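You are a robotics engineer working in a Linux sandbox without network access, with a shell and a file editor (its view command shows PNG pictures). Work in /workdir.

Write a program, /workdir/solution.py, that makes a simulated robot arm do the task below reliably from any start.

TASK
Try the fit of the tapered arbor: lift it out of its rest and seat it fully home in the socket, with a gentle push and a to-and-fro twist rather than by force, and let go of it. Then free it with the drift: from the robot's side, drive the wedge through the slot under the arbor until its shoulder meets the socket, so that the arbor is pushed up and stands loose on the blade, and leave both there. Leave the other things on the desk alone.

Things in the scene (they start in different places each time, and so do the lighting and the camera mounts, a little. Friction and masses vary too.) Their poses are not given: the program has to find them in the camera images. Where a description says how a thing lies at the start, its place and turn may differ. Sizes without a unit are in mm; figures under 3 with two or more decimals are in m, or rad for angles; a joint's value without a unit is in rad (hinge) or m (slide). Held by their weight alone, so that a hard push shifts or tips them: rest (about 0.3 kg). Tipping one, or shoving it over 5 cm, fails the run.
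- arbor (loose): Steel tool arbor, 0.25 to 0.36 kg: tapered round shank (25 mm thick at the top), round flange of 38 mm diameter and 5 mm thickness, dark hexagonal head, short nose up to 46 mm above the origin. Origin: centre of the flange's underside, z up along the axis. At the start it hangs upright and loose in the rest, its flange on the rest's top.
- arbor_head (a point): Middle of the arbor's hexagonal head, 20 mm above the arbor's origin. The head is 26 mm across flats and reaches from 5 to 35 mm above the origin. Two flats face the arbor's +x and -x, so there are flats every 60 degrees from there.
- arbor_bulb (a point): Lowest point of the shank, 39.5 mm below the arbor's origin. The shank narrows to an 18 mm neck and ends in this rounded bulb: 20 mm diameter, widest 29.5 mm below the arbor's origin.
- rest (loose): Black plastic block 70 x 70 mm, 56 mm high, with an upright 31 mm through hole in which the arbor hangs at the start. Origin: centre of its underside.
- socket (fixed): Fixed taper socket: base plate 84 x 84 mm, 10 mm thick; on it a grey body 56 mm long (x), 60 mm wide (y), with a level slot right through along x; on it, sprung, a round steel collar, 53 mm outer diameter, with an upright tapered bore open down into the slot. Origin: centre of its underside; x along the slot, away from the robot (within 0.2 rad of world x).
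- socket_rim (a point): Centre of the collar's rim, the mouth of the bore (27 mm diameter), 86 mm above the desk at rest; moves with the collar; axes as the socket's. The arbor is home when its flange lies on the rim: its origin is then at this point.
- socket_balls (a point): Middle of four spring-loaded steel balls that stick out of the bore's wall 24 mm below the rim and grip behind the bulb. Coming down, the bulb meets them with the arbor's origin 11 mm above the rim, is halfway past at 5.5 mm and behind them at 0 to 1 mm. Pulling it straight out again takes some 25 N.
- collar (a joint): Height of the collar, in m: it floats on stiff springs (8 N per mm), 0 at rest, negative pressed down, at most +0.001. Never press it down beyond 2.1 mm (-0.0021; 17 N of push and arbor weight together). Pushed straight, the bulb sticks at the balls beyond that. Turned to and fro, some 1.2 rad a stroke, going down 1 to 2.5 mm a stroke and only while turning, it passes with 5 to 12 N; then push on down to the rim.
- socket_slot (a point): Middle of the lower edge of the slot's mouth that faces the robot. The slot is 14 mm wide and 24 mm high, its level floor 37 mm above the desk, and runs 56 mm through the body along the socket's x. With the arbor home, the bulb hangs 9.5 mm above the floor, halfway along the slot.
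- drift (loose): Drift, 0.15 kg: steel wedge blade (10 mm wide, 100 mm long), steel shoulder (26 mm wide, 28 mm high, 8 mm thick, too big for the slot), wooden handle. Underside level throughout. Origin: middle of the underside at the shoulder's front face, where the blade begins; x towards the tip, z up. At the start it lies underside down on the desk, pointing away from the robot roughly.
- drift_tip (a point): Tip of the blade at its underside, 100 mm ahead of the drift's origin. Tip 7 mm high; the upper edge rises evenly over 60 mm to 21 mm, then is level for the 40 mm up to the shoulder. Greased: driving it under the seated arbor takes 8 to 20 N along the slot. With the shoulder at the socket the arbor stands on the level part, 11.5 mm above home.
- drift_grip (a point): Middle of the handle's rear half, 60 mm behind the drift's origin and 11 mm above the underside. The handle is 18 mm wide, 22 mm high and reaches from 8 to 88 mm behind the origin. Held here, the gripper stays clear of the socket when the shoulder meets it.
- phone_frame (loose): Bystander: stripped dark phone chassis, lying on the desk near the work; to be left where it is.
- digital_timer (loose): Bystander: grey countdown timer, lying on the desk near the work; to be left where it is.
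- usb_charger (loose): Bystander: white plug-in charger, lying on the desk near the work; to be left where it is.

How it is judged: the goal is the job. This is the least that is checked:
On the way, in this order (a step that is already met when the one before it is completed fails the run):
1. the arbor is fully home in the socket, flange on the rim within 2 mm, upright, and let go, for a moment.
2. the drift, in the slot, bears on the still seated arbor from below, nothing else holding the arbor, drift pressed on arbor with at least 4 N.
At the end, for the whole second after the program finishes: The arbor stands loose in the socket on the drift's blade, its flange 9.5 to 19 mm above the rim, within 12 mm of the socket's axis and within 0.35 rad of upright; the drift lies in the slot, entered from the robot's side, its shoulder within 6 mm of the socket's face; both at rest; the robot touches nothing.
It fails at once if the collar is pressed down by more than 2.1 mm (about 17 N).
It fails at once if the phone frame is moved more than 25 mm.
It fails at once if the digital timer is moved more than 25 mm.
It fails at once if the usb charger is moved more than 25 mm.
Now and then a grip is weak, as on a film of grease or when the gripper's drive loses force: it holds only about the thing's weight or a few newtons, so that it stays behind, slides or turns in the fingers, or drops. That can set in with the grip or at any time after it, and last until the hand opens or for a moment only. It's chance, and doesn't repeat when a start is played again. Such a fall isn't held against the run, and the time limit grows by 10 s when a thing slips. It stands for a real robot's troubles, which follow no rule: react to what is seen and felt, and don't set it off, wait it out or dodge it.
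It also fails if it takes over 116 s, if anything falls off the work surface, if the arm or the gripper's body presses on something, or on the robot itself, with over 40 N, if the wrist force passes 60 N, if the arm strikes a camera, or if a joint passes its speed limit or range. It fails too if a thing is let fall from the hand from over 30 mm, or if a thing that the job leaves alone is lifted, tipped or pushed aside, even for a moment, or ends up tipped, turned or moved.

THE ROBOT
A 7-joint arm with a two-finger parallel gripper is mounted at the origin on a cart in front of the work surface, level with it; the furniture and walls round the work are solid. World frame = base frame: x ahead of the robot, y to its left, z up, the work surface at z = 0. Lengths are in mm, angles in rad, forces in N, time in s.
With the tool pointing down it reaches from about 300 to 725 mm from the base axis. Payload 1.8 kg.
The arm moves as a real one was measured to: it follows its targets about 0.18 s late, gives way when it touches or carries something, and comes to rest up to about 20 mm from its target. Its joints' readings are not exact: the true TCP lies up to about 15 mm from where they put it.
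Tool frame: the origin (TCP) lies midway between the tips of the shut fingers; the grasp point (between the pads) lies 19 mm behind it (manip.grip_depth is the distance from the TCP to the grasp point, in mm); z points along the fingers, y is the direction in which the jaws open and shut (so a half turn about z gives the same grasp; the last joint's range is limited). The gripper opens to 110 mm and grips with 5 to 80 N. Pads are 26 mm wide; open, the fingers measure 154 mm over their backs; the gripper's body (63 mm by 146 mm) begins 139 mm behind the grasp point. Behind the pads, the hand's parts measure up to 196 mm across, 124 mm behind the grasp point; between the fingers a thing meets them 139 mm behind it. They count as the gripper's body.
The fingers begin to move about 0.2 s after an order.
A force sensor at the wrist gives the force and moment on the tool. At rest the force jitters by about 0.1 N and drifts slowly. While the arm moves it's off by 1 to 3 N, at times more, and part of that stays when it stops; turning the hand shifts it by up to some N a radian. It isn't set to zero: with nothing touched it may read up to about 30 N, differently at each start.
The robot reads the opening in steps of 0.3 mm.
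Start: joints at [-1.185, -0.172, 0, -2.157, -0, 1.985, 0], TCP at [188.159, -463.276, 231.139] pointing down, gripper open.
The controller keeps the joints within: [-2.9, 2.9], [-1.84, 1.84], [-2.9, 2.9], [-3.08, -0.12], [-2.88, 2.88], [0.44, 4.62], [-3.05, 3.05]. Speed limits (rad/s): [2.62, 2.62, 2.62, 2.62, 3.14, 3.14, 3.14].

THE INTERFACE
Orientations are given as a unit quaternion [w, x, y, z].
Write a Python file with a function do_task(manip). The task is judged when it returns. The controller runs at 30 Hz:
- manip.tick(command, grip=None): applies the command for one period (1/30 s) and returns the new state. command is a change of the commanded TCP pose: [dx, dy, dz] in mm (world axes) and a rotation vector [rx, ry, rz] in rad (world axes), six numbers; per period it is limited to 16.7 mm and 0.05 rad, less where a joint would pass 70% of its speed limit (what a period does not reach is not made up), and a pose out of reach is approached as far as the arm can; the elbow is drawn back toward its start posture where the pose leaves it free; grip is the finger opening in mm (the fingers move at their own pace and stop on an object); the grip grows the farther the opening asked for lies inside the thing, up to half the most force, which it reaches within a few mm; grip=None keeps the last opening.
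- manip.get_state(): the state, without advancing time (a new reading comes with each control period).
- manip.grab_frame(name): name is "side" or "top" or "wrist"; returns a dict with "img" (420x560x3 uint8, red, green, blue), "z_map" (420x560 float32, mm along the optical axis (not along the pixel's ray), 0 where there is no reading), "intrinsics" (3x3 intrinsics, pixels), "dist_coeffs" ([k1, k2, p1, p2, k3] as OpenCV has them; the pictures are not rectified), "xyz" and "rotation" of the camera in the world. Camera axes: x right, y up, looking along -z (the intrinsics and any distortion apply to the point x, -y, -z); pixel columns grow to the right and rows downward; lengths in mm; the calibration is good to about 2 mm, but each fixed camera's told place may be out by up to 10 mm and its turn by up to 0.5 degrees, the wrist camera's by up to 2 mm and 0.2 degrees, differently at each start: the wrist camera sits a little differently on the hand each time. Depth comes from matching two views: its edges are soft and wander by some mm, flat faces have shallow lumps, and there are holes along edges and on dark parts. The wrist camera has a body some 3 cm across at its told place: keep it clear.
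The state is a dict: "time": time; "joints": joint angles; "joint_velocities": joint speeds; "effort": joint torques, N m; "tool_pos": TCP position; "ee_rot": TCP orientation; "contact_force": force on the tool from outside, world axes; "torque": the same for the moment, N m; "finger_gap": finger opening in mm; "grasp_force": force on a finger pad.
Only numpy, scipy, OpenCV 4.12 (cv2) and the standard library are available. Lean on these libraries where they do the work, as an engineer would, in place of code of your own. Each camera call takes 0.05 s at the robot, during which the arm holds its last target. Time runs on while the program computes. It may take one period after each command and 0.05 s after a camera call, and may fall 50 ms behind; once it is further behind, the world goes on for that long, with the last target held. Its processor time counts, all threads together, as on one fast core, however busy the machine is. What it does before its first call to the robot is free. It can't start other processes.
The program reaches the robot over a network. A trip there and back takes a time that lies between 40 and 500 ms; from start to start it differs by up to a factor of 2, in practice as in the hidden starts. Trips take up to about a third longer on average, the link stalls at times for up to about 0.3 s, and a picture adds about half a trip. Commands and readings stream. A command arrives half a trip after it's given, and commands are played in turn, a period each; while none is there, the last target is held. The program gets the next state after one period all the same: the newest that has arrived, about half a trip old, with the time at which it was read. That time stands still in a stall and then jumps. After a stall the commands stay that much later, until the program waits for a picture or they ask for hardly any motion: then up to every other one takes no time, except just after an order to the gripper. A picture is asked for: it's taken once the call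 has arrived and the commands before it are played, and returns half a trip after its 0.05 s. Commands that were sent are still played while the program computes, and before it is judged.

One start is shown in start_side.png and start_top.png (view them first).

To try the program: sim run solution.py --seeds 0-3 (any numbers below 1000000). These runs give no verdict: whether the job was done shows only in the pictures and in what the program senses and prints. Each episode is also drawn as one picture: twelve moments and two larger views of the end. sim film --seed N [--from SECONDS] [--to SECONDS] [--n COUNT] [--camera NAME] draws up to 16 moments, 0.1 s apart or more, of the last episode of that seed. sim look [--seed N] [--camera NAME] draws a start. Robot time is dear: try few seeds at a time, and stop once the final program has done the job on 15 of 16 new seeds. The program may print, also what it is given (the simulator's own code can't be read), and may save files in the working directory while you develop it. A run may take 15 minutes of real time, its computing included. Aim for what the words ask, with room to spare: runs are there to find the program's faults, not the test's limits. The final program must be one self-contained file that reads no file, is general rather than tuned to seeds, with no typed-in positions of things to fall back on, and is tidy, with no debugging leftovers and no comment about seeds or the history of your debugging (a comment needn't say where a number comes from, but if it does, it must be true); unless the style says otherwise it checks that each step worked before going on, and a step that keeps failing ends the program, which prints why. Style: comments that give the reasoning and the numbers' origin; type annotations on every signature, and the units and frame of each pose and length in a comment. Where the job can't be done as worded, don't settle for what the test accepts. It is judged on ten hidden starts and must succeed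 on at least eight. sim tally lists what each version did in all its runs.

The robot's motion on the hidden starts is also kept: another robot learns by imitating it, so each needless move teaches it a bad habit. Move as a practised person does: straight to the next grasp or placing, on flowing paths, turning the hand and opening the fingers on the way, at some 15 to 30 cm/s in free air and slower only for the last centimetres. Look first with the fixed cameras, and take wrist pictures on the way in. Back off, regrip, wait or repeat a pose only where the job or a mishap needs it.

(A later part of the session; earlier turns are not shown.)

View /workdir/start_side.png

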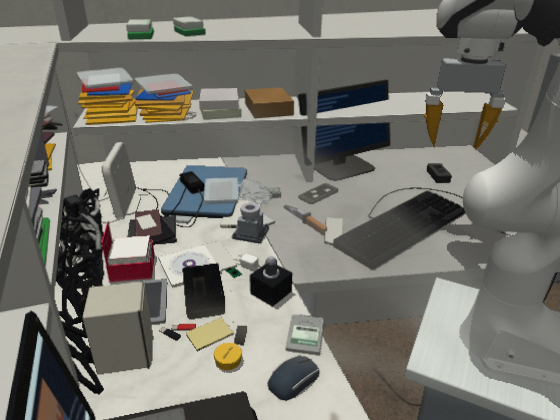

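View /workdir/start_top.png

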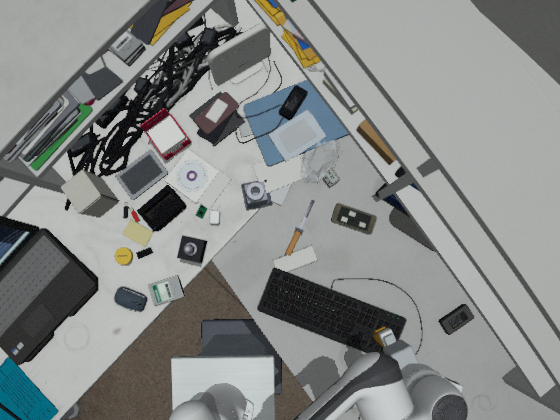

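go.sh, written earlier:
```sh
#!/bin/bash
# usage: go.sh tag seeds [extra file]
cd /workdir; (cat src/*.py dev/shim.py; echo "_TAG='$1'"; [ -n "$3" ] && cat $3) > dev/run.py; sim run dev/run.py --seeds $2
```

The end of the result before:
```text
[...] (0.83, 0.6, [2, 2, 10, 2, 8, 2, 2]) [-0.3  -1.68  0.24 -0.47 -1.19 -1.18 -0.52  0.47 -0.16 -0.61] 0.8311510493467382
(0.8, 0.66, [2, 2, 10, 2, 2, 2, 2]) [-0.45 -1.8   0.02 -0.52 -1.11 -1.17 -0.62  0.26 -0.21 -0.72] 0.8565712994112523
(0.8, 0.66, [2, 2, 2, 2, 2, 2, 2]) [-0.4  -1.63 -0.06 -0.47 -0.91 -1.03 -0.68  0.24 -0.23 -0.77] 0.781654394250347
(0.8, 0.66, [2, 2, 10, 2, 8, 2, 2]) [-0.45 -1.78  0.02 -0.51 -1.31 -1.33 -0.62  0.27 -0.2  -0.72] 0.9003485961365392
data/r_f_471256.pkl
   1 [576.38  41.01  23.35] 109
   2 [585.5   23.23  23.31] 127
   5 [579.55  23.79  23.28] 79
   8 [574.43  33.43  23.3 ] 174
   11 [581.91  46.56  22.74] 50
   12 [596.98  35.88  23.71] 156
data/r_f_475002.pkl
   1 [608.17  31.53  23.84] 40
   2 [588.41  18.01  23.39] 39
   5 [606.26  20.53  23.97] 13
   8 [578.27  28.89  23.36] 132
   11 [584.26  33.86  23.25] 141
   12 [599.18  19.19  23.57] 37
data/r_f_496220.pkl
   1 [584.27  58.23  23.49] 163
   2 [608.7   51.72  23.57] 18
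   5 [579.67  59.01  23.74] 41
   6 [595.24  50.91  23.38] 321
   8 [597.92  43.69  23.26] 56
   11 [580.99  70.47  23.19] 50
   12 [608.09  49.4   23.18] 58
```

```bash
cd /workdir; sed -i 's|motion / FRICTION_TRAVEL \* (|motion / 0.002 * (|; /^FRICTION_TRAVEL/d; s/np.array(\[0.86, 0.88, 0.5,/np.array([0.83, 0.88, 0.6,/' src/b_arm.py
python3 - <<'E'
import sys;sys.path.insert(0,'dev')
from lib import *
ims=[]
for fn in sorted(glob.glob('data/r_f_*')):
    log,fr=pickle.load(open(fn,'rb'))
    for k in (1,5,8,11):
        v=view(fr[k][2],log[fr[k][1]]['joints']);gx,gy=np.meshgrid(np.arange(680,420,-.8),np.arange(200,-120,-.8),indexing='ij')
        uv=v.project(np.dstack([gx,gy,gx*0+22]))[0].astype(np.float32);im=cv2.remap(fr[k][2]['img'][...,::-1].copy(),uv,None,cv2.INTER_LINEAR)
        im[::25,:]=im[::25,:]//2+100;im[:,::25]=im[:,::25]//2+100;ims.append(im)
sheet(ims,'pics/m.png',4)
E
```

View /workdir/pics/m.png

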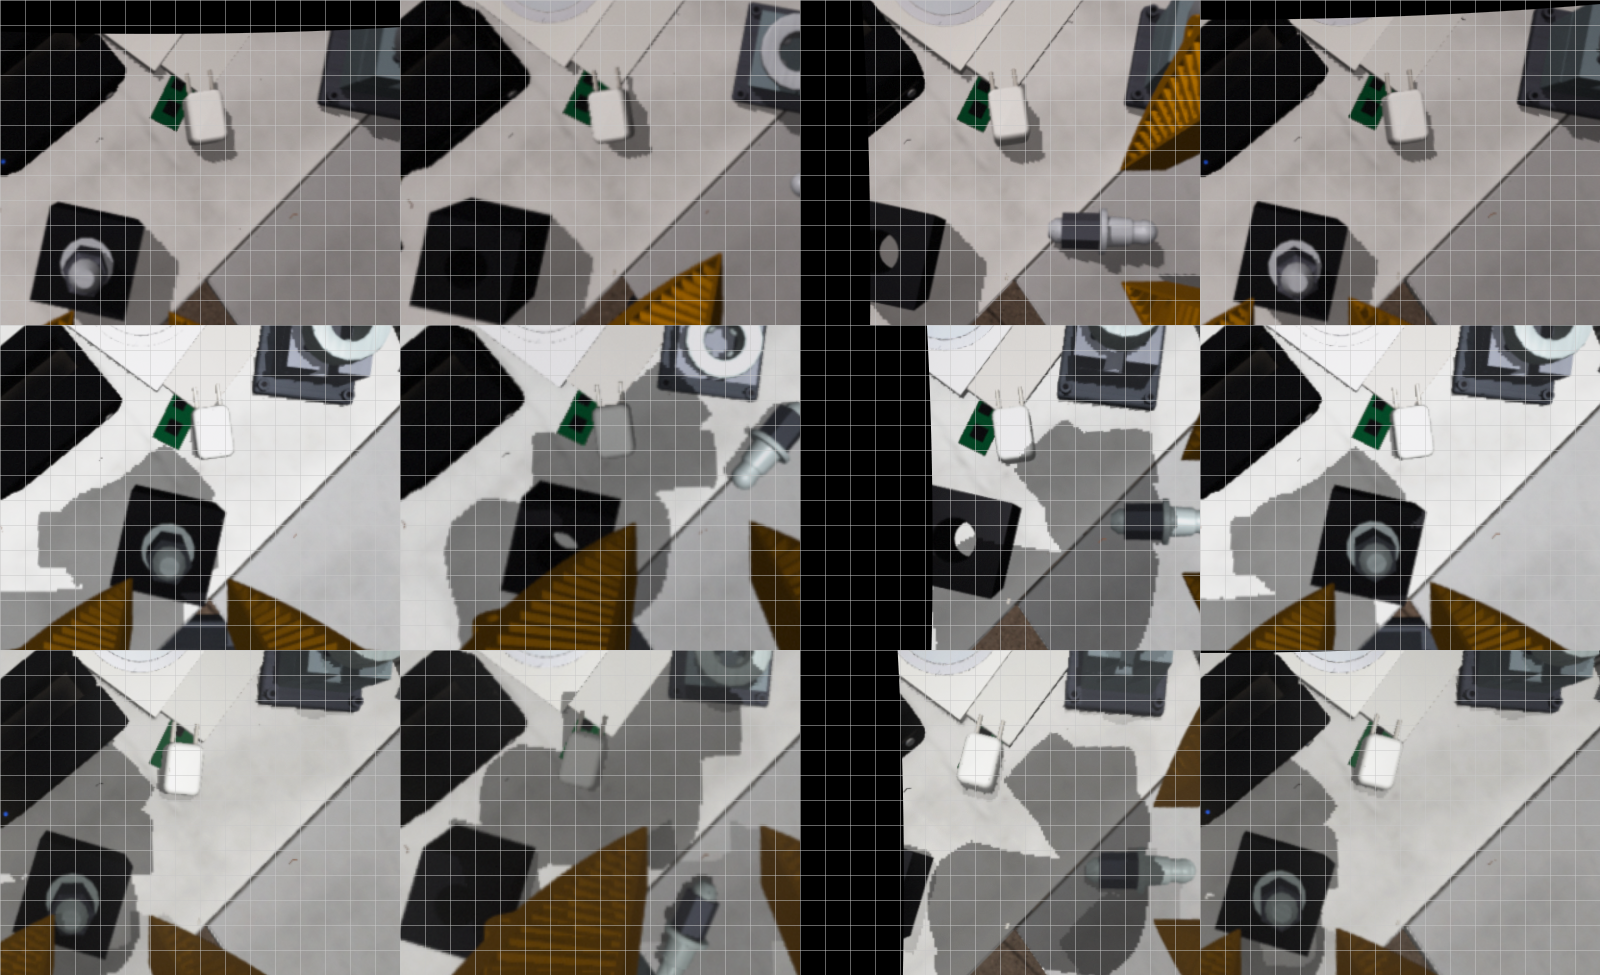

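```bash
cd /workdir; python3 - <<'E'
def sub(s,a,b):
    assert s.count(a)==1,(s.count(a),a); return s.replace(a,b)
s=open('src/d_task.py').read()
s=sub(s,'''                 trim=NO_AXES if inside or tick * DT < lining_up + arm.delay else np.r_[depth < -4, np.ones(5)])''','''                 trim=NO_AXES if inside or tick * DT < lining_up / 2 + arm.delay else np.r_[depth < -4, 1.8, np.ones(4)])''')
s=sub(s,"cruise = 45 if inside else 10 if -7 < lead < 3 and not aligned else 26","cruise = 45 if inside else 26 if not -9 < lead < 3 else 18 if aligned else 9")
s=sub(s,"aligned = tick * DT > lining_up and abs(across - aim) < 0.7","aligned = abs(across - aim) < 0.6")
open('src/d_task.py','w').write(s)
s=open('dev/h_drop.py').read()
s=s.replace("width, after, lasts, opening = _W['case']","width, after, lasts, opening = _W['case'][:4]")
s+='''
_take0 = Arm._take
def _take(self, st):
    c = _W['case']
    if c and len(c) > 4 and _W['n'] is not None and not _W['done'] and st['grasp_force'] > 0.05: st = dict(st, grasp_force=40.0)
    _take0(self, st)
Arm._take = _take
'''
open('dev/h_drop.py','w').write(s)
E
echo '[[18,0.7,99,17.45],[18,0.7,99,17.3,1],[18,2.3,99,17.4,1],[18,3.9,99,17.3,1]]' > dev/cases.json; dev/go.sh PEEKg 15-18 dev/h_drop.py | grep -v "^seed .* drawn" | grep -v "^    [0-9] "; sim tally | tail -2
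```

```text
seed 15: ran (34.79 s, 0.35 s of it while the program computed)
  peaks (forces smoothed over 0.04 s; joint_speed as a share of its limit): {'wrist_N': 19.25, 'joint_speed': 0.63}
  printed:
    CASE [18, 3.9, 99, 17.3, 1]
    grip 23.715 [-1.   -0.71  1.79 -0.   -0.   -0.  ]
    held [-0.81  0.    8.21] [ 0.2  -1.68  8.25] [685.56 -61.05  -0.5 ] -0.17599999999999996
    nose [ 2.22 -0.43 -0.22]
    drift 15.81 [-0.    0.2   1.02 -0.    0.   -0.  ]
    held [ 0.65 -1.34  0.38 -0.86 -2.88  4.23]
    support 0.7027037739753723
    mouth [-0.48  0.42  0.5   0.    0.    0.  ]
    entry 0.7357066010551626 3.755001521511957
    driven 129.32093250843107 -0.8827234129814646 16.474810539425196 15.471967477785848 188 True
    Done: the arbor stands 11.1 mm above home, the shoulder -0.5 mm from the socket.
    collar peak 9.3 delay 0.35..0.64
    data/r_PEEKg_478223.pkl
seed 16: ran (38.05 s, 0.38 s of it while the program computed)
  peaks (forces smoothed over 0.04 s; joint_speed as a share of its limit): {'wrist_N': 16.44, 'joint_speed': 0.56}
  printed:
    CASE [18, 2.3, 99, 17.4, 1]
    grip 23.715 [-0.68 -0.32  1.51 -0.   -0.    0.  ]
    The arbor needs a new grip.
    grip 22.950000000000003 [-0.44  0.42  1.02  0.   -0.   -0.  ]
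    held [-0.48 -0.    8.98] [-0.09 -0.42  9.65] [667.94 -73.11  -0.67] -0.05464
    nose [ 2.39 -0.34 -0.7 ]
    drift 14.535000000000002 [-0.12 -0.13  0.21 -0.    0.   -0.  ]
    held [ -0.81  -0.2    0.49  -1.22 -16.24   5.79]
    support 0.5913036465644836
    mouth [-0.71  0.37  0.67  0.    0.    0.  ]
    entry 0.38747297696732613 4.081654648045252
    driven 132.81647089136098 -1.0930734684994043 13.035866966982805 14.129642802195033 164 True
    Done: the arbor stands 10.6 mm above home, the shoulder -0.7 mm from the socket.
    collar peak 8.8 delay 0.30..0.44
    data/r_PEEKg_467040.pkl
seed 17: ran (33.91 s, 0.41 s of it while the program computed)
  peaks (forces smoothed over 0.04 s; joint_speed as a share of its limit): {'wrist_N': 17.5, 'joint_speed': 0.4}
  printed:
    CASE [18, 0.7, 99, 17.3, 1]
    grip 23.715 [-1.29 -0.43  1.89  0.   -0.   -0.01]
    held [-1.09  0.    8.11] [-0.73  0.09  8.28] [ 665.75 -124.98   -0.29] -0.0516
    nose [ 1.45 -1.8  -0.27]
    drift 15.81 [-0.51  0.24  1.08  0.    0.   -0.  ]
    held [ -0.31   0.08   0.2   -0.07 -17.27   0.31]
    support 0.6542211771011353
    mouth [-0.45 -1.52  0.29  0.    0.    0.  ]
    entry -0.047641575274480735 3.6268048346533917
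    driven 126.03800095080602 -1.4275138638108065 13.591308691928456 12.041275585212812 168 True
    Done: the arbor stands 11.6 mm above home, the shoulder 1.1 mm from the socket.
    collar peak 9.2 delay 0.31..0.51
    data/r_PEEKg_490887.pkl
seed 18: ran (45.91 s, 0.58 s of it while the program computed)
  peaks (forces smoothed over 0.04 s; joint_speed as a share of its limit): {'wrist_N': 18.86, 'joint_speed': 0.4}
  printed:
    CASE [18, 0.7, 99, 17.45]
    grip 23.715 [-0.46 -0.76  1.74  0.   -0.   -0.  ]
    held [-0.26  0.    8.27] [-0.18  0.58  8.19] [645.59 -60.55  -0.21] -0.16160000000000002
    nose [ 1.37  0.18 -0.28]
    drift 15.81 [-0.29  0.53  0.97  0.   -0.   -0.  ]
    The drift is slipping in the fingers; laying it back.
    The drift needs a new grip.
    drift 15.81 [-0.21  0.42  1.47  0.   -0.   -0.  ]
    The drift is slipping in the fingers; laying it back.
    The drift needs a new grip.
    drift 14.790000000000001 [-0.71  0.02  0.46 -0.    0.    0.  ]
    held [ -0.56   0.83  -0.2    1.76 -13.47  -8.38]
    support 0.7084362506866455
    mouth [-1.    0.68  0.21  0.    0.    0.  ]
    entry 0.7603813990172202 3.455276324149345
    driven 101.50959978467029 -0.06664573692052166 15.905733899476155 6.579959947853492 153 True
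    Done: the arbor stands 11.2 mm above home, the shoulder 0.5 mm from the socket.
    collar peak 9.0 delay 0.41..0.52
    data/r_PEEKg_468138.pkl
4 run
version 9, dev/run.py: 4 runs, on seeds 15-18; peak wrist force 19 N, highest fall 0 mm, largest shift of a thing to be left alone 0 mm
The program as it stands hasn't run.
```

```bash
cd /workdir; python3 - <<'E'
import sys;sys.path.insert(0,'dev')
from lib import *
R=[]
for fn,xr in (('467040',(4,13)),('468138',(19,34)),('490887',(20,31))):
    log,fr=pickle.load(open('data/r_PEEKg_%s.pkl'%fn,'rb'));t=np.array([l['time'] for l in log]);m=(t>xr[0])&(t<xr[1]);L=[l for l,k in zip(log,m) if k]
    R+=[('gap grasp '+fn,t[m],[(min(l['finger_gap'],45),l['grasp_force']) for l in L]),('z goal,pose, y/4',t[m],[(l['goal'][0][2],l['pose'][0][2],l['pose'][0][1]/4+60) for l in L])]
    print([round(log[min(i,len(log)-1)]['time'],1) for n,i,f in fr], np.median([l['grasp_force'] for l in L if l['time']>xr[1]-6]))
plot(R,'pics/p.png')
E
echo '[[18,0.7,99,17.8,1],[18,0.3,99,17.7,1],[18,2.5,99,17.8,1],[18,0.8,0.25,17.9,1]]' > dev/cases.json; dev/go.sh PEEKh 19-22 dev/h_drop.py | grep -v "^seed .* drawn" | grep -v "^    [0-9] "; sim tally | tail -2
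```

View /workdir/pics/p.png

```text
[0.4, 3.5, 6.3, 6.9, 8.3, 9.7, 13.4, 21.4, 24.1, 27.6, 33.9, 36.0, 36.0] 0.0
[0.5, 4.2, 8.3, 16.9, 19.5, 24.7, 26.4, 29.5, 31.2, 35.3, 41.4, 43.5, 43.5] 0.0
[0.4, 3.8, 8.1, 16.6, 19.1, 22.9, 29.6, 31.6, 31.6] 5.443645231425762
seed 19: ran (35.08 s, 0.48 s of it while the program computed)
  peaks (forces smoothed over 0.04 s; joint_speed as a share of its limit): {'wrist_N': 8.76, 'joint_speed': 0.42}
  printed:
    CASE [18, 2.5, 99, 17.8, 1]
    grip 23.715 [-0.35 -0.33  1.2   0.   -0.   -0.  ]
    held [-0.15  0.    8.81] [ 0.87 -1.01  8.49] [663.04 -47.    -0.09] -0.1676
    nose [ 1.99 -0.07  0.04]
    drift 15.81 [-0.34  0.56  1.04  0.    0.   -0.  ]
    held [ -1.6   -0.78   3.57   0.53 -14.8   -2.51]
    support 0.6718503832817078
    mouth [0.69 0.55 0.09 0.   0.   0.  ]
    entry 0.9440580149918603 4.095188143613605
    driven 136.33546143284792 -1.8918836871579543 7.05541362754115 9.332460850600507 207 True
    Stopped: the drift and the arbor are not both in the socket.
    collar peak 8.9 delay 0.36..0.56
    data/r_PEEKh_479534.pkl
seed 20: ran (42.27 s, 0.47 s of it while the program computed)
  peaks (forces smoothed over 0.04 s; joint_speed as a share of its limit): {'wrist_N': 17.87, 'joint_speed': 0.53}
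  printed:
    CASE [18, 0.7, 99, 17.8, 1]
    grip 23.715 [-1.08 -0.09  1.8   0.   -0.   -0.01]
    held [-0.94  0.    8.2 ] [-0.82  0.15  8.56] [641.01 -90.61  -0.5 ] 0.016000000000000018
    nose [ 2.43  0.19 -0.05]
    drift 14.790000000000001 [ 0.79 -0.27  0.76 -0.    0.   -0.  ]
    held [  -9.07    0.63   13.29    0.81 -265.28   -2.35]
    The drift is slipping in the fingers; laying it back.
    The drift needs a new grip.
    drift 15.045000000000002 [ 2.07  1.3   1.96  0.   -0.    0.  ]
    held [-0.23 -0.05  0.09  1.41 -8.43 -6.82]
    support 0.49518781900405884
    mouth [-0.11  0.26  0.5   0.    0.    0.  ]
    entry 0.0018508899158223727 3.5241189770130745
    driven 101.67663223890958 -0.9514268959426235 13.840147785100632 7.976164561202926 154 True
    Done: the arbor stands 10.9 mm above home, the shoulder 0.3 mm from the socket.
    collar peak 8.4 delay 0.30..0.50
    data/r_PEEKh_502651.pkl
seed 21: ran (51.59 s, 0.72 s of it while the program computed)
  peaks (forces smoothed over 0.04 s; joint_speed as a share of its limit): {'wrist_N': 8.08, 'joint_speed': 0.7}
  printed:
    CASE [18, 0.3, 99, 17.7, 1]
    grip 23.715 [-0.18 -1.78  2.48 -0.   -0.   -0.01]
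    held [-0.94  0.    7.52] [-0.33 -0.26  7.41] [661.86 -73.06  -0.06] -0.1584
    nose [ 1.87 -0.11  0.01]
    drift 15.81 [-0.26 -0.25  1.32 -0.    0.   -0.  ]
    held [  -8.29    0.37   12.56   -0.62 -280.95    1.74]
    The drift is slipping in the fingers; laying it back.
    The drift needs a new grip.
    drift 15.81 [  0.28 -10.18   0.96   0.    -0.     0.02]
    held [ 0.68  0.57 -0.2  -3.71 -0.83 18.27]
    support 0.6772283315658569
    mouth [ 0.69 -0.29  0.06  0.    0.    0.  ]
    driven -0.13152879508193877 4.787586151721505 6.641763281622789 0.0 101 False
    The drift does not go in; drawing it back.
    held [-0.41 -0.09 -0.24  0.39 -3.85 -1.55]
    support 0.6670870184898376
    mouth [-0.08  0.19  0.    0.    0.    0.  ]
    driven -0.3299268559936198 3.767399383802972 7.325160883843567 0.0 97 False
    The drift does not go in; drawing it back.
    held [ 0.49 -0.18 -0.49  1.22 14.98 -7.43]
    support 0.6699254512786865
    mouth [-0.04  0.18  0.    0.    0.    0.  ]
    driven -0.13960263882971946 7.978318577621701 6.983011256594478 0.0 94 False
    The drift does not go in; drawing it back.
    held [-0.1   0.02  0.09  0.05  0.79 -0.32]
    support 0.6695694923400879
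    mouth [-0.02 -0.1   0.    0.    0.    0.  ]
    entry 3.332932257576423 -4.146024576846322
    driven -0.029704175800416247 3.3482700478098124 8.145121372847914 0.0 99 False
    The drift does not go in; drawing it back.
    Stopped: the drift does not go through the slot.
    collar peak 9.9 delay 0.27..0.49
    data/r_PEEKh_494980.pkl
seed 22: ran (74.12 s, 0.96 s of it while the program computed)
  peaks (forces smoothed over 0.04 s; joint_speed as a share of its limit): {'wrist_N': 34.46, 'joint_speed': 0.63}
  printed:
    CASE [18, 0.8, 0.25, 17.9, 1]
    grip 23.715 [-1.4  -1.67  1.99  0.    0.    0.  ]
    held [-1.79  0.    8.02] [-1.76  0.72  8.57] [ 643.8  -188.2    -0.35] 0.05696
    nose [ 1.44 -0.92 -0.46]
    drift 15.81 [-0.99  0.4   0.82  0.    0.   -0.  ]
    held [  -8.78    0.63   16.13    0.18 -256.63   -0.53]
    The drift is slipping in the fingers; laying it back.
    The drift needs a new grip.
    drift 15.555000000000001 [-1.42 -1.42  1.43  0.   -0.   -0.  ]
    held [  -1.72    0.53  -12.54    1.98 -137.45   -7.18]
    The drift is slipping in the fingers; laying it back.
    The drift needs a new grip.
    drift 19.125000000000004 [ 0.94  1.3   3.04  0.   -0.    0.  ]
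    held [ 1.55 -4.37  3.79 -3.67 77.49 22.59]
    support 0.7045655250549316
    mouth [-0.83 -0.12  0.35  0.    0.   -0.  ]
    entry 1.5519672409812744 2.082754154343121
    driven 38.13751415418715 1.4910855069737368 34.48794280274195 26.0 191 False
    The drift does not go in; drawing it back.
    held [ 1.31 -0.57  3.13 -2.66 70.09 12.  ]
    The drift is slipping in the fingers; laying it back.
    The drift needs a new grip.
    drift 18.87 [ 1.07 -0.75  1.48  0.   -0.   -0.  ]
    held [  0.72   3.72   3.51   6.36  60.73 -37.14]
    support 0.6930453777313232
    mouth [-0.41 -0.02  0.35  0.    0.   -0.  ]
    entry -1.0119846781955584 3.404378227527687
    driven 0.1777517608346284 0.03694349352984151 8.79930797580637 0.0 96 False
    The drift does not go in; drawing it back.
    held [  1.19   0.29   1.22   4.02  50.43 -18.42]
    support 0.6848033666610718
    mouth [-0.29  0.05  0.    0.    0.   -0.  ]
    entry -0.3498166823755721 8.17663225462406
    driven 0.5654640004409995 0.36487815196485224 8.069378912042676 0.0 93 False
    The drift does not go in; drawing it back.
    held [-0.21  0.03  0.01 -0.81 -0.27  8.92]
    support 0.7109154462814331
    mouth [ 0.11 -0.1   0.    0.    0.   -0.  ]
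    entry 2.2607912249692954 6.612697701386551
    driven 0.35837272135674547 1.803201828566089 7.900103148442681 0.0 98 False
    The drift does not go in; drawing it back.
    held [ 0.29 -0.31 -0.07 -0.29 -4.7   0.77]
    support 0.7009915709495544
    mouth [ 0.23  0.26  0.    0.    0.   -0.  ]
    entry -0.7137562485830167 6.608384200882924
    driven 0.5432487610137915 -0.7467595277030802 8.157765819099527 0.0 98 False
    The drift does not go in; drawing it back.
    Stopped: the drift does not go through the slot.
    collar peak 9.9 delay 0.31..0.55
    data/r_PEEKh_495815.pkl
4 run
version 10, dev/run.py: 4 runs, on seeds 19-22; peak wrist force 34 N, highest fall 6 mm, largest shift of a thing to be left alone 0 mm
The program as it stands hasn't run.
```

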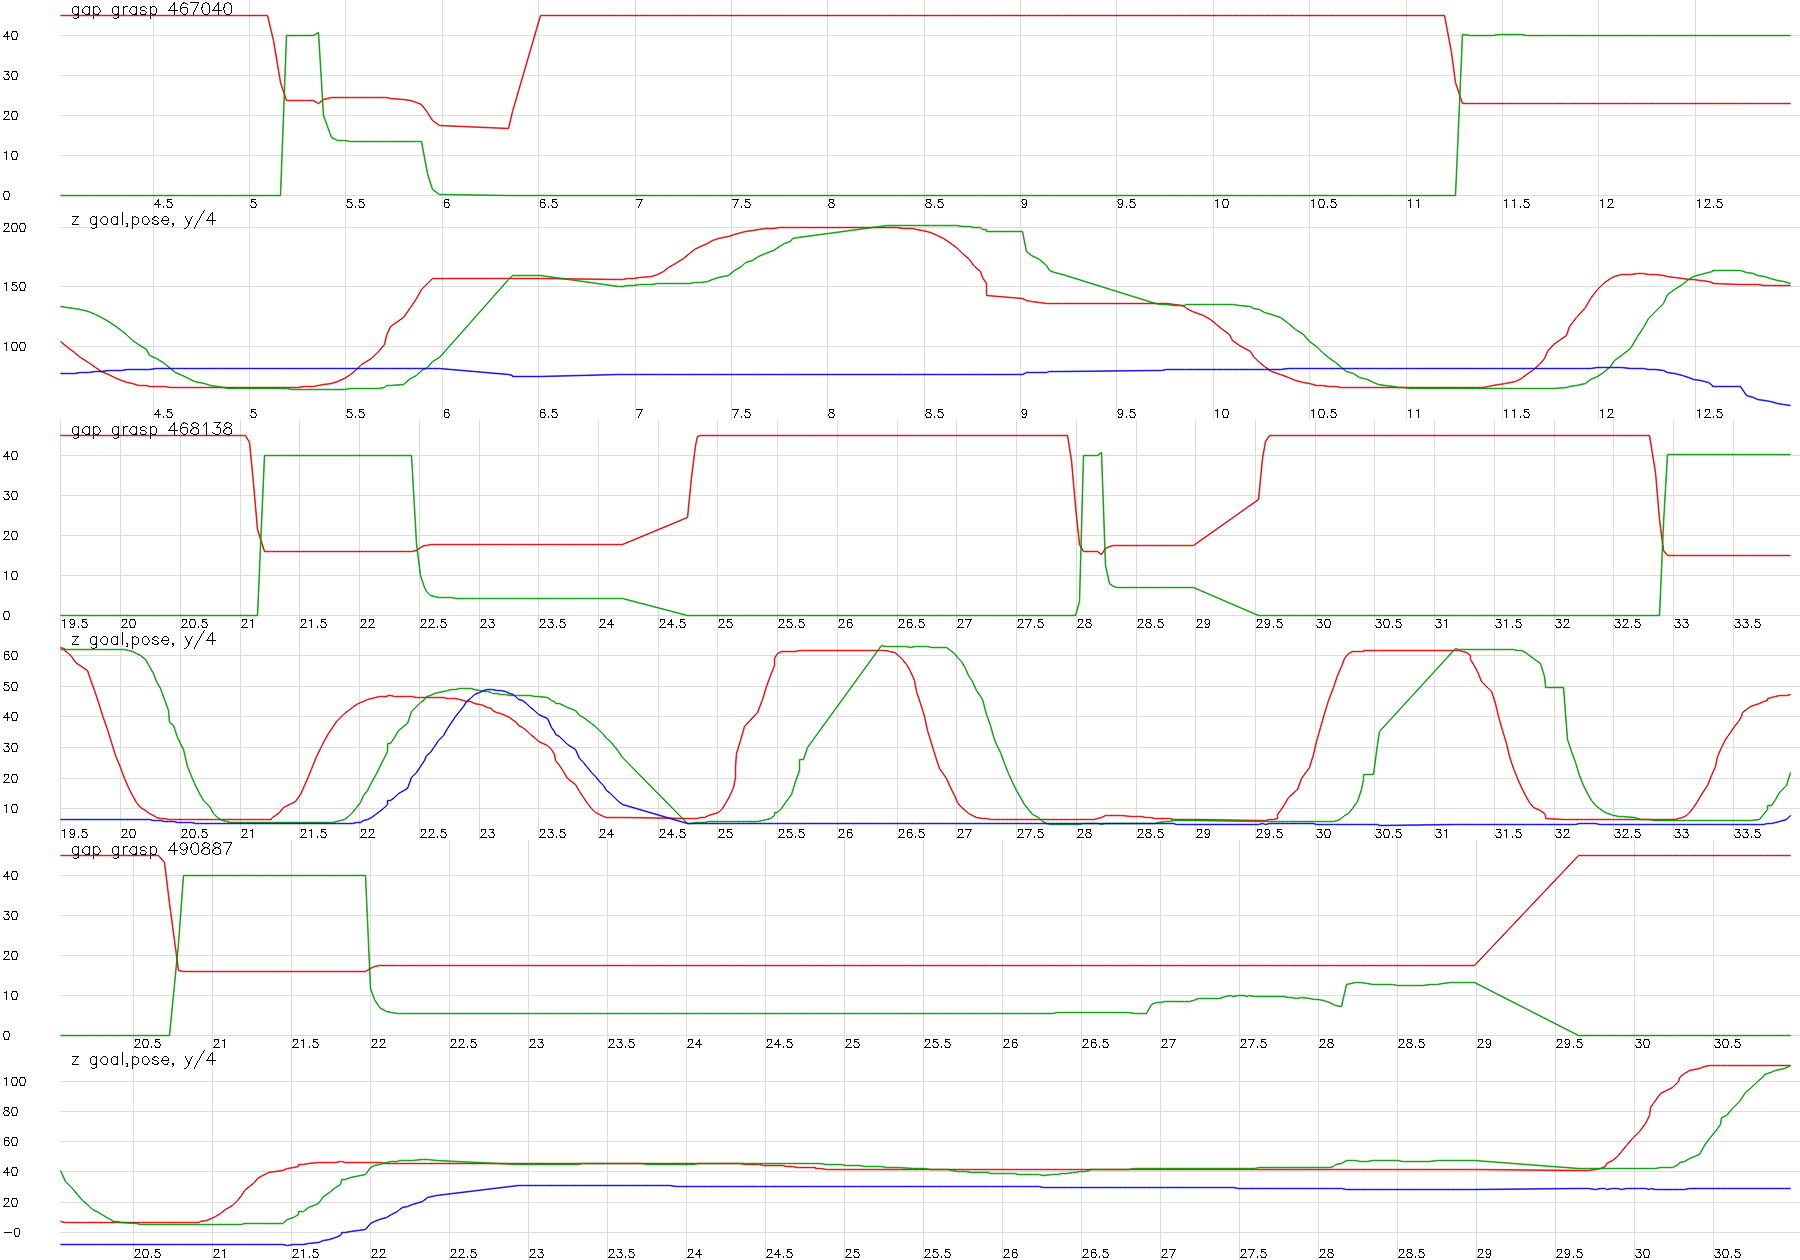

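```bash
cd /workdir && wc -l src/*.py && cat src/a_head.py src/b_arm.py
```

```bash
cd /workdir && cat src/d_task.py
```

```bash
cd /workdir && cat src/c_see.py
```

```bash
cd /workdir && for f in dev/go.sh dev/h_drop.py dev/pl.py dev/frames.py dev/lib.py dev/t4.py; do echo "== $f"; cat $f; done; ls dev data | head -120; cat dev/cases.json
```

```text
  112 src/a_head.py
  230 src/b_arm.py
  395 src/c_see.py
  510 src/d_task.py
 1247 total
"""Seat a tapered arbor in its socket with a twist, then free it with the drift.

The arm is soft (2 to 3 mm per newton), its joints stick, and its readings are up to
15 mm and 0.02 rad off. So the top camera only says where to go; each fit is measured
with the wrist camera a few centimetres before it is made, where those errors cancel.
The commands are offset by a model of the arm's springs and friction, and the same
model turns a wanted push into a command, so no force hangs on fast feedback.

Units: mm, rad, N, s (moments in N m). Frames:
  world  the robot's base: x ahead, y left, z up, desk at z = 0;
  tool   origin at the TCP, z along the fingers, y across the jaws, camera on the +x side;
  arbor, socket, drift  as in the task's description.
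"""
from __future__ import annotations

import itertools
from collections import deque
from dataclasses import dataclass
from typing import Any, Callable, Iterator, Optional, Sequence

import cv2
import numpy as np
from scipy.interpolate import BPoly
from scipy.spatial.transform import Rotation

Array = np.ndarray
DT = 1 / 30  # s, control period
UP = np.array([0.0, 0.0, 1.0])

# Sizes from the task's description, mm.
REST_TOP = 56.0  # world z of the rest's top
RIM = 86.0  # world z of the collar's rim
NOSE = 46.0  # arbor z of the nose's top
BULB = 39.5  # depth of the bulb's lowest point below the arbor's origin
HEAD_WIDTH = 26.0  # across the arbor's flats
# Arbor z and radius along the arbor; the nose's cone is measured in wrist pictures.
ARBOR_PROFILE = ([-BULB, -36, -29.5, -22, 0, 0.1, 5, 5.1, 35, 35.1, NOSE], [0, 7.5, 10, 9, 12.5, 19, 19, 14, 14, 12, 7])
NOSE_DIP = 0.17  # rad, of the arbor on its side: the radius falls by 5 mm over the head's 30 mm
BALLS_MET = 11.0  # the arbor's height above home when the bulb meets the balls
SLOT_FLOOR = 37.0  # world z
MOUTH = 28.0  # from the socket's axis to the slot's mouth
BLADE = 100.0  # drift x of the tip
HANDLE_WIDTH = 18.0
BODY_TOP = 56.0  # world z of the socket's grey body, measured in wrist depth pictures


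class Failure(Exception):
    """A step that did not work and cannot be tried again."""


# ---------------------------------------------------------------- geometry

@dataclass(frozen=True)
class Pose:
    """A rigid pose: position p (mm) and rotation matrix R, in the frame its user names."""
    p: Array
    R: Array

    def __matmul__(self, other: Pose) -> Pose:
        return Pose(self.p + self.R @ other.p, self.R @ other.R)

    def inverse(self) -> Pose:
        return Pose(-self.R.T @ self.p, self.R.T)

    def at(self, points: Any) -> Array:
        """Points (mm) of this pose's own frame, in the parent frame."""
        return np.asarray(points, float) @ self.R.T + self.p

    def local(self, points: Any) -> Array:
        """Points (mm) of the parent frame, in this pose's own frame."""
        return (np.asarray(points, float) - self.p) @ self.R

    def shifted(self, by: Any) -> Pose:
        """Moved by a vector (mm) along the parent frame's axes."""
        return Pose(self.p + by, self.R)

    def minus(self, other: Pose) -> Array:
        """Shift (mm) and rotation vector (rad), parent axes, that take other to this pose."""
        return np.r_[self.p - other.p, Rotation.from_matrix(self.R @ other.R.T).as_rotvec()]

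    def plus(self, change: Array) -> Pose:
        """The inverse of minus."""
        return Pose(self.p + change[:3], turn(change[3:]) @ self.R)

    @property
    def yaw(self) -> float:
        """Heading (rad) of the x axis in the parent frame."""
        return float(np.arctan2(self.R[1, 0], self.R[0, 0]))


def turn(rotvec: Any) -> Array:
    return cv2.Rodrigues(np.asarray(rotvec, float))[0]


def from_quaternion(wxyz: Array) -> Array:
    return Rotation.from_quat(np.roll(wxyz, -1)).as_matrix()


def upright(p: Any, yaw: float) -> Pose:
    """World pose of a thing that stands level at p (mm) with the heading yaw (rad)."""
    return Pose(np.asarray(p, float), turn(UP * yaw))


def hand_down(p: Any, yaw: float, lean: float = 0.0) -> Pose:
    """Tool pose at p (mm), fingers down but swung forward by lean (rad), heading yaw (rad)."""
    return Pose(np.asarray(p, float), turn(UP * yaw) @ turn([0, -lean, 0]) @ np.diag([1.0, -1, -1]))


def wrap(angle: float, period: float = 2 * np.pi) -> float:
    """The equivalent angle (rad) nearest to zero."""
    return (angle + period / 2) % period - period / 2


# ---------------------------------------------------------------- the arm

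# Modified Denavit-Hartenberg rows (a mm, d mm, alpha rad) of a Franka arm; with the tool
# length they reproduce the reported TCP from the reported joints.
LINKS = [(0, 333, 0), (0, 0, -np.pi / 2), (0, 316, np.pi / 2), (82.5, 0, np.pi / 2),
         (-82.5, 384, -np.pi / 2), (0, 0, np.pi / 2), (88, 0, np.pi / 2)]
FLANGE_LENGTH, TOOL_LENGTH = 107.0, 348.3  # mm along the last joint's axis
# True minus read joint angles (rad), fitted to the desk and the socket as the wrist camera sees
# them from different poses. The pictures of each run measure what is left, about 1 to 3 mm.
JOINT_ERRORS = np.array([0.0087, 0.0044, 0.0018, -0.0026, 0.0237, -0.0049, -0.0117])
# The arm's springs and dry friction, matched to joint torques logged in free moves.
JOINT_SPRINGS = np.diag([40.0, 30, 50, 25, 35, 25, 10])  # N m/rad
FLANGE_SPRINGS = np.diag([400.0, 400, 400, 15, 15, 15])  # N/m, N m/rad
JOINT_FRICTION = np.array([0.83, 0.88, 0.6, 0.92, 0.73, 0.72, 0.44])  # N m
ELBOW_RETURN = 0.025  # share of joint 3's angle that the controller takes back per period
SAG = 1.0  # N: the unloaded TCP rests about 2 mm low
SWUNG_MASS = 5.0  # kg at the flange: the part of the arm's inertia that its damping leaves to overshoot
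EXTRA_DAMPING = np.array([0, 3.0, 0, 2.5, 0, 0, 0])  # N m s/rad by which joints 2 and 4 lag the others
ARM_LAG = 0.18  # s, from the robot's description
TURN_SPEED = 1.3  # rad/s, under the controller's 0.05 rad a period
TRIM_LIMIT = np.array([12.0, 12, 12, 0.045, 0.045, 0.045])  # mm, rad: about twice the friction's reach
# The wrist camera's told pose in the tool frame, from its told pose and the TCP's with the arm at rest.
MOUNT = Pose(np.array([81.26, -11.14, -220.96]), turn([2.0898, 2.0906, 0.2606]))
TO_MM = np.array([1000.0, 1000, 1000, 1, 1, 1])
ALL_AXES, NO_AXES = np.ones(6), np.zeros(6)


def kinematics(joints: Array) -> tuple[Pose, Array, Array]:
    """The TCP's pose (base frame) for joint angles (rad), and the Jacobians (m, rad) of TCP and flange."""
    frame, axes, origins = np.eye(4), [], []
    for (a, d, alpha), angle in zip(LINKS, joints):
        ca, sa, c, s = np.cos(alpha), np.sin(alpha), np.cos(angle), np.sin(angle)
        frame = frame @ np.array([[c, -s, 0, a], [s * ca, c * ca, -sa, -d * sa],
                                  [s * sa, c * sa, ca, d * ca], [0, 0, 0, 1]])
        axes.append(frame[:3, 2])
        origins.append(frame[:3, 3])
    tcp, flange = (origins[-1] + length * axes[-1] for length in (TOOL_LENGTH, FLANGE_LENGTH))
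    jacobians = [np.c_[np.cross(axes, point - np.array(origins)) / 1000, axes].T
                 for point in (tcp, flange)]
    return Pose(tcp, frame[:3, :3]), jacobians[0], jacobians[1]


def eased(speeds: Array, ramp: float) -> Array:
    """Shares (0 to 1) of a move, one per period, for speeds whose changes are spread over ramp (s)."""
    smooth = np.convolve(speeds, np.hanning(round(ramp / DT) + 2)[1:-1])
    return np.cumsum(smooth) / smooth.sum()


def curve(start: Pose, end: Pose, via: Sequence[Array] = (), speed: float = 270.0, ramp: float = 0.7,
          creep: tuple[float, float] = (0.0, 1.0), turned_by: float = 1.0) -> list[Pose]:
    """World poses, one per period, along a Bezier curve drawn towards the via points (mm).

    speed is in mm/s and ramp in s. creep is the length (mm) and speed (mm/s) of a slow last
    stretch. The turn is finished at the share turned_by of the way.
    """
    controls = np.array([start.p, *via, end.p])
    points = BPoly(controls[:, None, :], [0, 1])(np.linspace(0, 1, 80))
    along = np.r_[0, np.cumsum(np.linalg.norm(np.diff(points, axis=0), axis=1) + 1e-6)]
    rotation = end.minus(start)[3:]
    # A tilt counts double: it swings the whole wrist, whose joints turn faster than the hand.
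    speed = min(speed, TURN_SPEED * turned_by * along[-1] / max(np.linalg.norm(rotation * [2, 2, 1]), 1e-6))
    slow = min(creep[0], along[-1])
    stretches = [(along[-1] - slow, speed), (slow, min(creep[1], speed))]
    periods = [int(np.ceil(length / pace / DT)) for length, pace in stretches]
    shares = eased(np.repeat([length / max(n, 1) for (length, _), n in zip(stretches, periods)], periods), ramp)
    positions = np.stack([np.interp(shares * along[-1], along, axis) for axis in points.T], axis=1)
    return [Pose(p, turn(rotation * min(1.0, share / turned_by)) @ start.R)
            for p, share in zip(positions, shares)]


class Arm:
    """Makes the TCP follow world poses in spite of friction, loads and inexact readings."""

    def __init__(self, manip: Any) -> None:
        self.manip = manip
        self._take(manip.get_state())
        # The readings, corrected by JOINT_ERRORS, still differ from the world by a tilt of the hand
        # and a height (mm). Both are found from the desk in each wrist picture.
        self.tilt = np.eye(3)
        self.height_error = 0.0
        self.round_trip = 0.3  # s; measured by each picture
        self.weight = 0.0  # N, of the thing in the hand
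        # The controller's target, in the frame of the uncorrected readings.
        self._command = Pose(np.array(self.state["tool_pos"], float), from_quaternion(self.state["ee_rot"]))
        self._goals: deque[Pose] = deque([self._reading], maxlen=45)  # corrected readings' frame
        self._joints = self.state["joints"] + JOINT_ERRORS  # rad, that reach the newest goal
        self._sliding = np.zeros(7)  # each joint's last direction of motion, -1 to 1
        self._velocity = np.zeros(3)  # m/s, of the goals, smoothed
        self._trim = np.zeros(6)  # mm and rad, world axes: the error that the model leaves
        self._forces: deque[Array] = deque([self._sensed()], maxlen=4)
        self._unloaded: list[Array] = []  # N, the force readings that define zero

    def _take(self, state: dict) -> None:
        self.state = state
        self._reading, self._jacobian, _ = kinematics(state["joints"] + JOINT_ERRORS)

    def _sensed(self) -> Array:
        """The wrist force (N, world axes) without the weight that is carried."""
        return self.state["contact_force"] + UP * self.weight

    def _to_world(self, pose: Pose) -> Pose:
        return Pose(pose.p - UP * self.height_error, self.tilt @ pose.R)

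    @property
    def pose(self) -> Pose:
        """The TCP's world pose in the newest reading."""
        return self._to_world(self._reading)

    @property
    def goal(self) -> Pose:
        """The world pose that the TCP was last sent to."""
        return self._to_world(self._goals[-1])

    @property
    def delay(self) -> float:
        """Time (s) from a command until its effect shows in a reading."""
        return self.round_trip + ARM_LAG

    @property
    def gap(self) -> float:
        """The fingers' opening, mm."""
        return float(self.state["finger_gap"])

    @property
    def force(self) -> Array:
        """Smoothed force (N, world axes) of contacts on the hand and what it holds."""
        return np.mean(self._forces, axis=0) - np.mean(self._unloaded or self._forces, axis=0)

    def forget_trim(self, direction: Array) -> None:
        """Drop the trim along a world unit vector, where a different kind of move has left it."""
        self._trim[:3] -= direction * (direction @ self._trim[:3])

    def step(self, goal: Pose, grip: Optional[float] = None, push: Any = (0, 0, 0),
             trim: Array = ALL_AXES, pressing: bool = False) -> None:
        """One period towards a world pose, with an opening grip (mm) and a push (N, world axes).

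        trim marks the world axes (shifts, then turns) on which the remaining error is
        integrated away; axes on which the hand is held by a contact must be left out.
        pressing keeps the friction offsets of the joints that lift the hand, so that small
        wiggles of the goal do not flip them and shake a downward push.
        """
        goal = Pose(goal.p + UP * self.height_error, self.tilt.T @ goal.R)
        self._goals.append(goal)
        reached, jacobian, flange = kinematics(self._joints)
        inverse = np.linalg.pinv(jacobian)
        elbow = (np.eye(7) - inverse @ jacobian)[:, 2] * self._joints[2] * ELBOW_RETURN
        motion = inverse @ (goal.minus(reached) / TO_MM) - elbow
        self._joints += motion
        # A joint's friction is taken to change sides over 0.004 rad of travel.
        self._sliding = np.clip(self._sliding + motion / 0.002 * ([1, 0, 1, 0, 1, 0, 1] if pressing else 1), -1, 1)
        velocity = (goal.p - self._goals[-2].p) / DT / 1000  # m/s
        acceleration = np.clip((velocity - self._velocity) / (2 * DT), -1.2, 1.2)
        self._velocity += (velocity - self._velocity) / 2
        torque = (JOINT_FRICTION * self._sliding + EXTRA_DAMPING * motion / DT
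                  + flange[:3].T @ (SWUNG_MASS * acceleration)
                  + jacobian[:3].T @ (UP * (SAG + self.weight) + push))
        springs = JOINT_SPRINGS + flange.T @ FLANGE_SPRINGS @ flange
        offset = TO_MM * (jacobian @ (np.linalg.solve(springs, torque) - JOINT_ERRORS))

        # A gain of 0.55 / delay settles an integrator with dead time with little overshoot.
        self._trim += trim * self._tracking_error() * (0.55 * DT / self.delay)
        self._trim = np.clip(self._trim, -TRIM_LIMIT, TRIM_LIMIT)

        change = goal.plus(offset + self._trim).minus(self._command)
        change[:3] *= min(1.0, 16.0 / max(np.linalg.norm(change[:3]), 1e-9))
        change[3:] *= min(1.0, 0.049 / max(np.linalg.norm(change[3:]), 1e-9))
        self._command = self._command.plus(change)
        self._take(self.manip.tick(change, grip))
        self._forces.append(self._sensed())
        if len(self._unloaded) < 8:
            self._unloaded.append(self._sensed())

    def _tracking_error(self) -> Array:
        """How far (mm, rad; world axes) the reading is off the path, allowing for the delay."""
        reading = self._reading
        due = round(self.delay / DT)
        ages = [min(age, len(self._goals)) for age in range(max(1, due - 3), due + 7)]
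        goals = [self._goals[-age] for age in ages]
        shifts = np.array([goal.p for goal in goals]) - reading.p
        turns = Rotation.from_matrix(np.array([goal.R for goal in goals]) @ reading.R.T).as_rotvec()
        errors = np.c_[shifts, turns]
        # On each axis only what no delay in this range explains counts; fast moves, in which
        # inertia adds errors that vanish at rest, count less.
        unexplained = np.clip(0, errors.min(axis=0), errors.max(axis=0))
        speed = np.linalg.norm((errors[0] - errors[-1]) * [1, 1, 1, TOOL_LENGTH, TOOL_LENGTH, 0]) / (len(ages) * DT)
        return np.clip(unexplained, -TRIM_LIMIT / 3, TRIM_LIMIT / 3) / (1 + (speed / 120) ** 2)

    def follow(self, path: Sequence[Pose], grip: Optional[float] = None, leaving: bool = False,
               stop: Optional[Callable[[], bool]] = None) -> bool:
        """Run along world poses; False if stop cut that short.

        leaving says that the path starts in contact, so its first readings tell nothing of the trim.
        """
        for index, pose in enumerate(path):
            self.step(pose, grip, trim=NO_AXES if leaving and index * DT < self.delay + 0.4 else ALL_AXES)
            if stop is not None and stop():
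                return False
        return True

    def hold(self, until: Callable[[], bool], limit: float, grip: Optional[float] = None,
             trim: Array = NO_AXES) -> bool:
        """Stay at the goal until the condition is met (True) or limit (s) has passed."""
        for _ in range(round(limit / DT)):
            self.step(self.goal, grip, trim=trim)
            if until():
                return True
        return False

    def picture(self, camera: str) -> dict:
        before = self.state["time"]
        frame = self.manip.grab_frame(camera)
        self._take(self.manip.get_state())
        # A picture takes one and a half trips and 0.05 s; a stall can only make it longer.
        trip = (self.state["time"] - before - 0.05) / 1.5
        self.round_trip = float(np.clip(min(trip, self.round_trip + 0.1), 0.04, 0.6))
        # The arm has caught up with its goal in the meantime.
        self._forces.extend([self._sensed()] * 4)
        self._goals.extend([self._goals[-1]] * round(self.delay / DT))
        # The delay keeps it at rest for the next readings, which makes them a good zero.
        self._unloaded = []
        return frame

    def look(self) -> View:
        """A wrist picture in world coordinates; the desk in it recalibrates the readings."""
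        frame = self.picture("wrist")
        # The camera is mounted rigidly, so its told pose also dates the hand's for the picture.
        hand = (told_pose(frame) @ MOUNT.inverse()).plus(TO_MM * (self._jacobian @ JOINT_ERRORS))
        self.tilt, self.height_error = desk_level(frame, hand @ MOUNT, hand.p)
        return View(frame, self._to_world(hand) @ MOUNT, self._to_world(hand))
```

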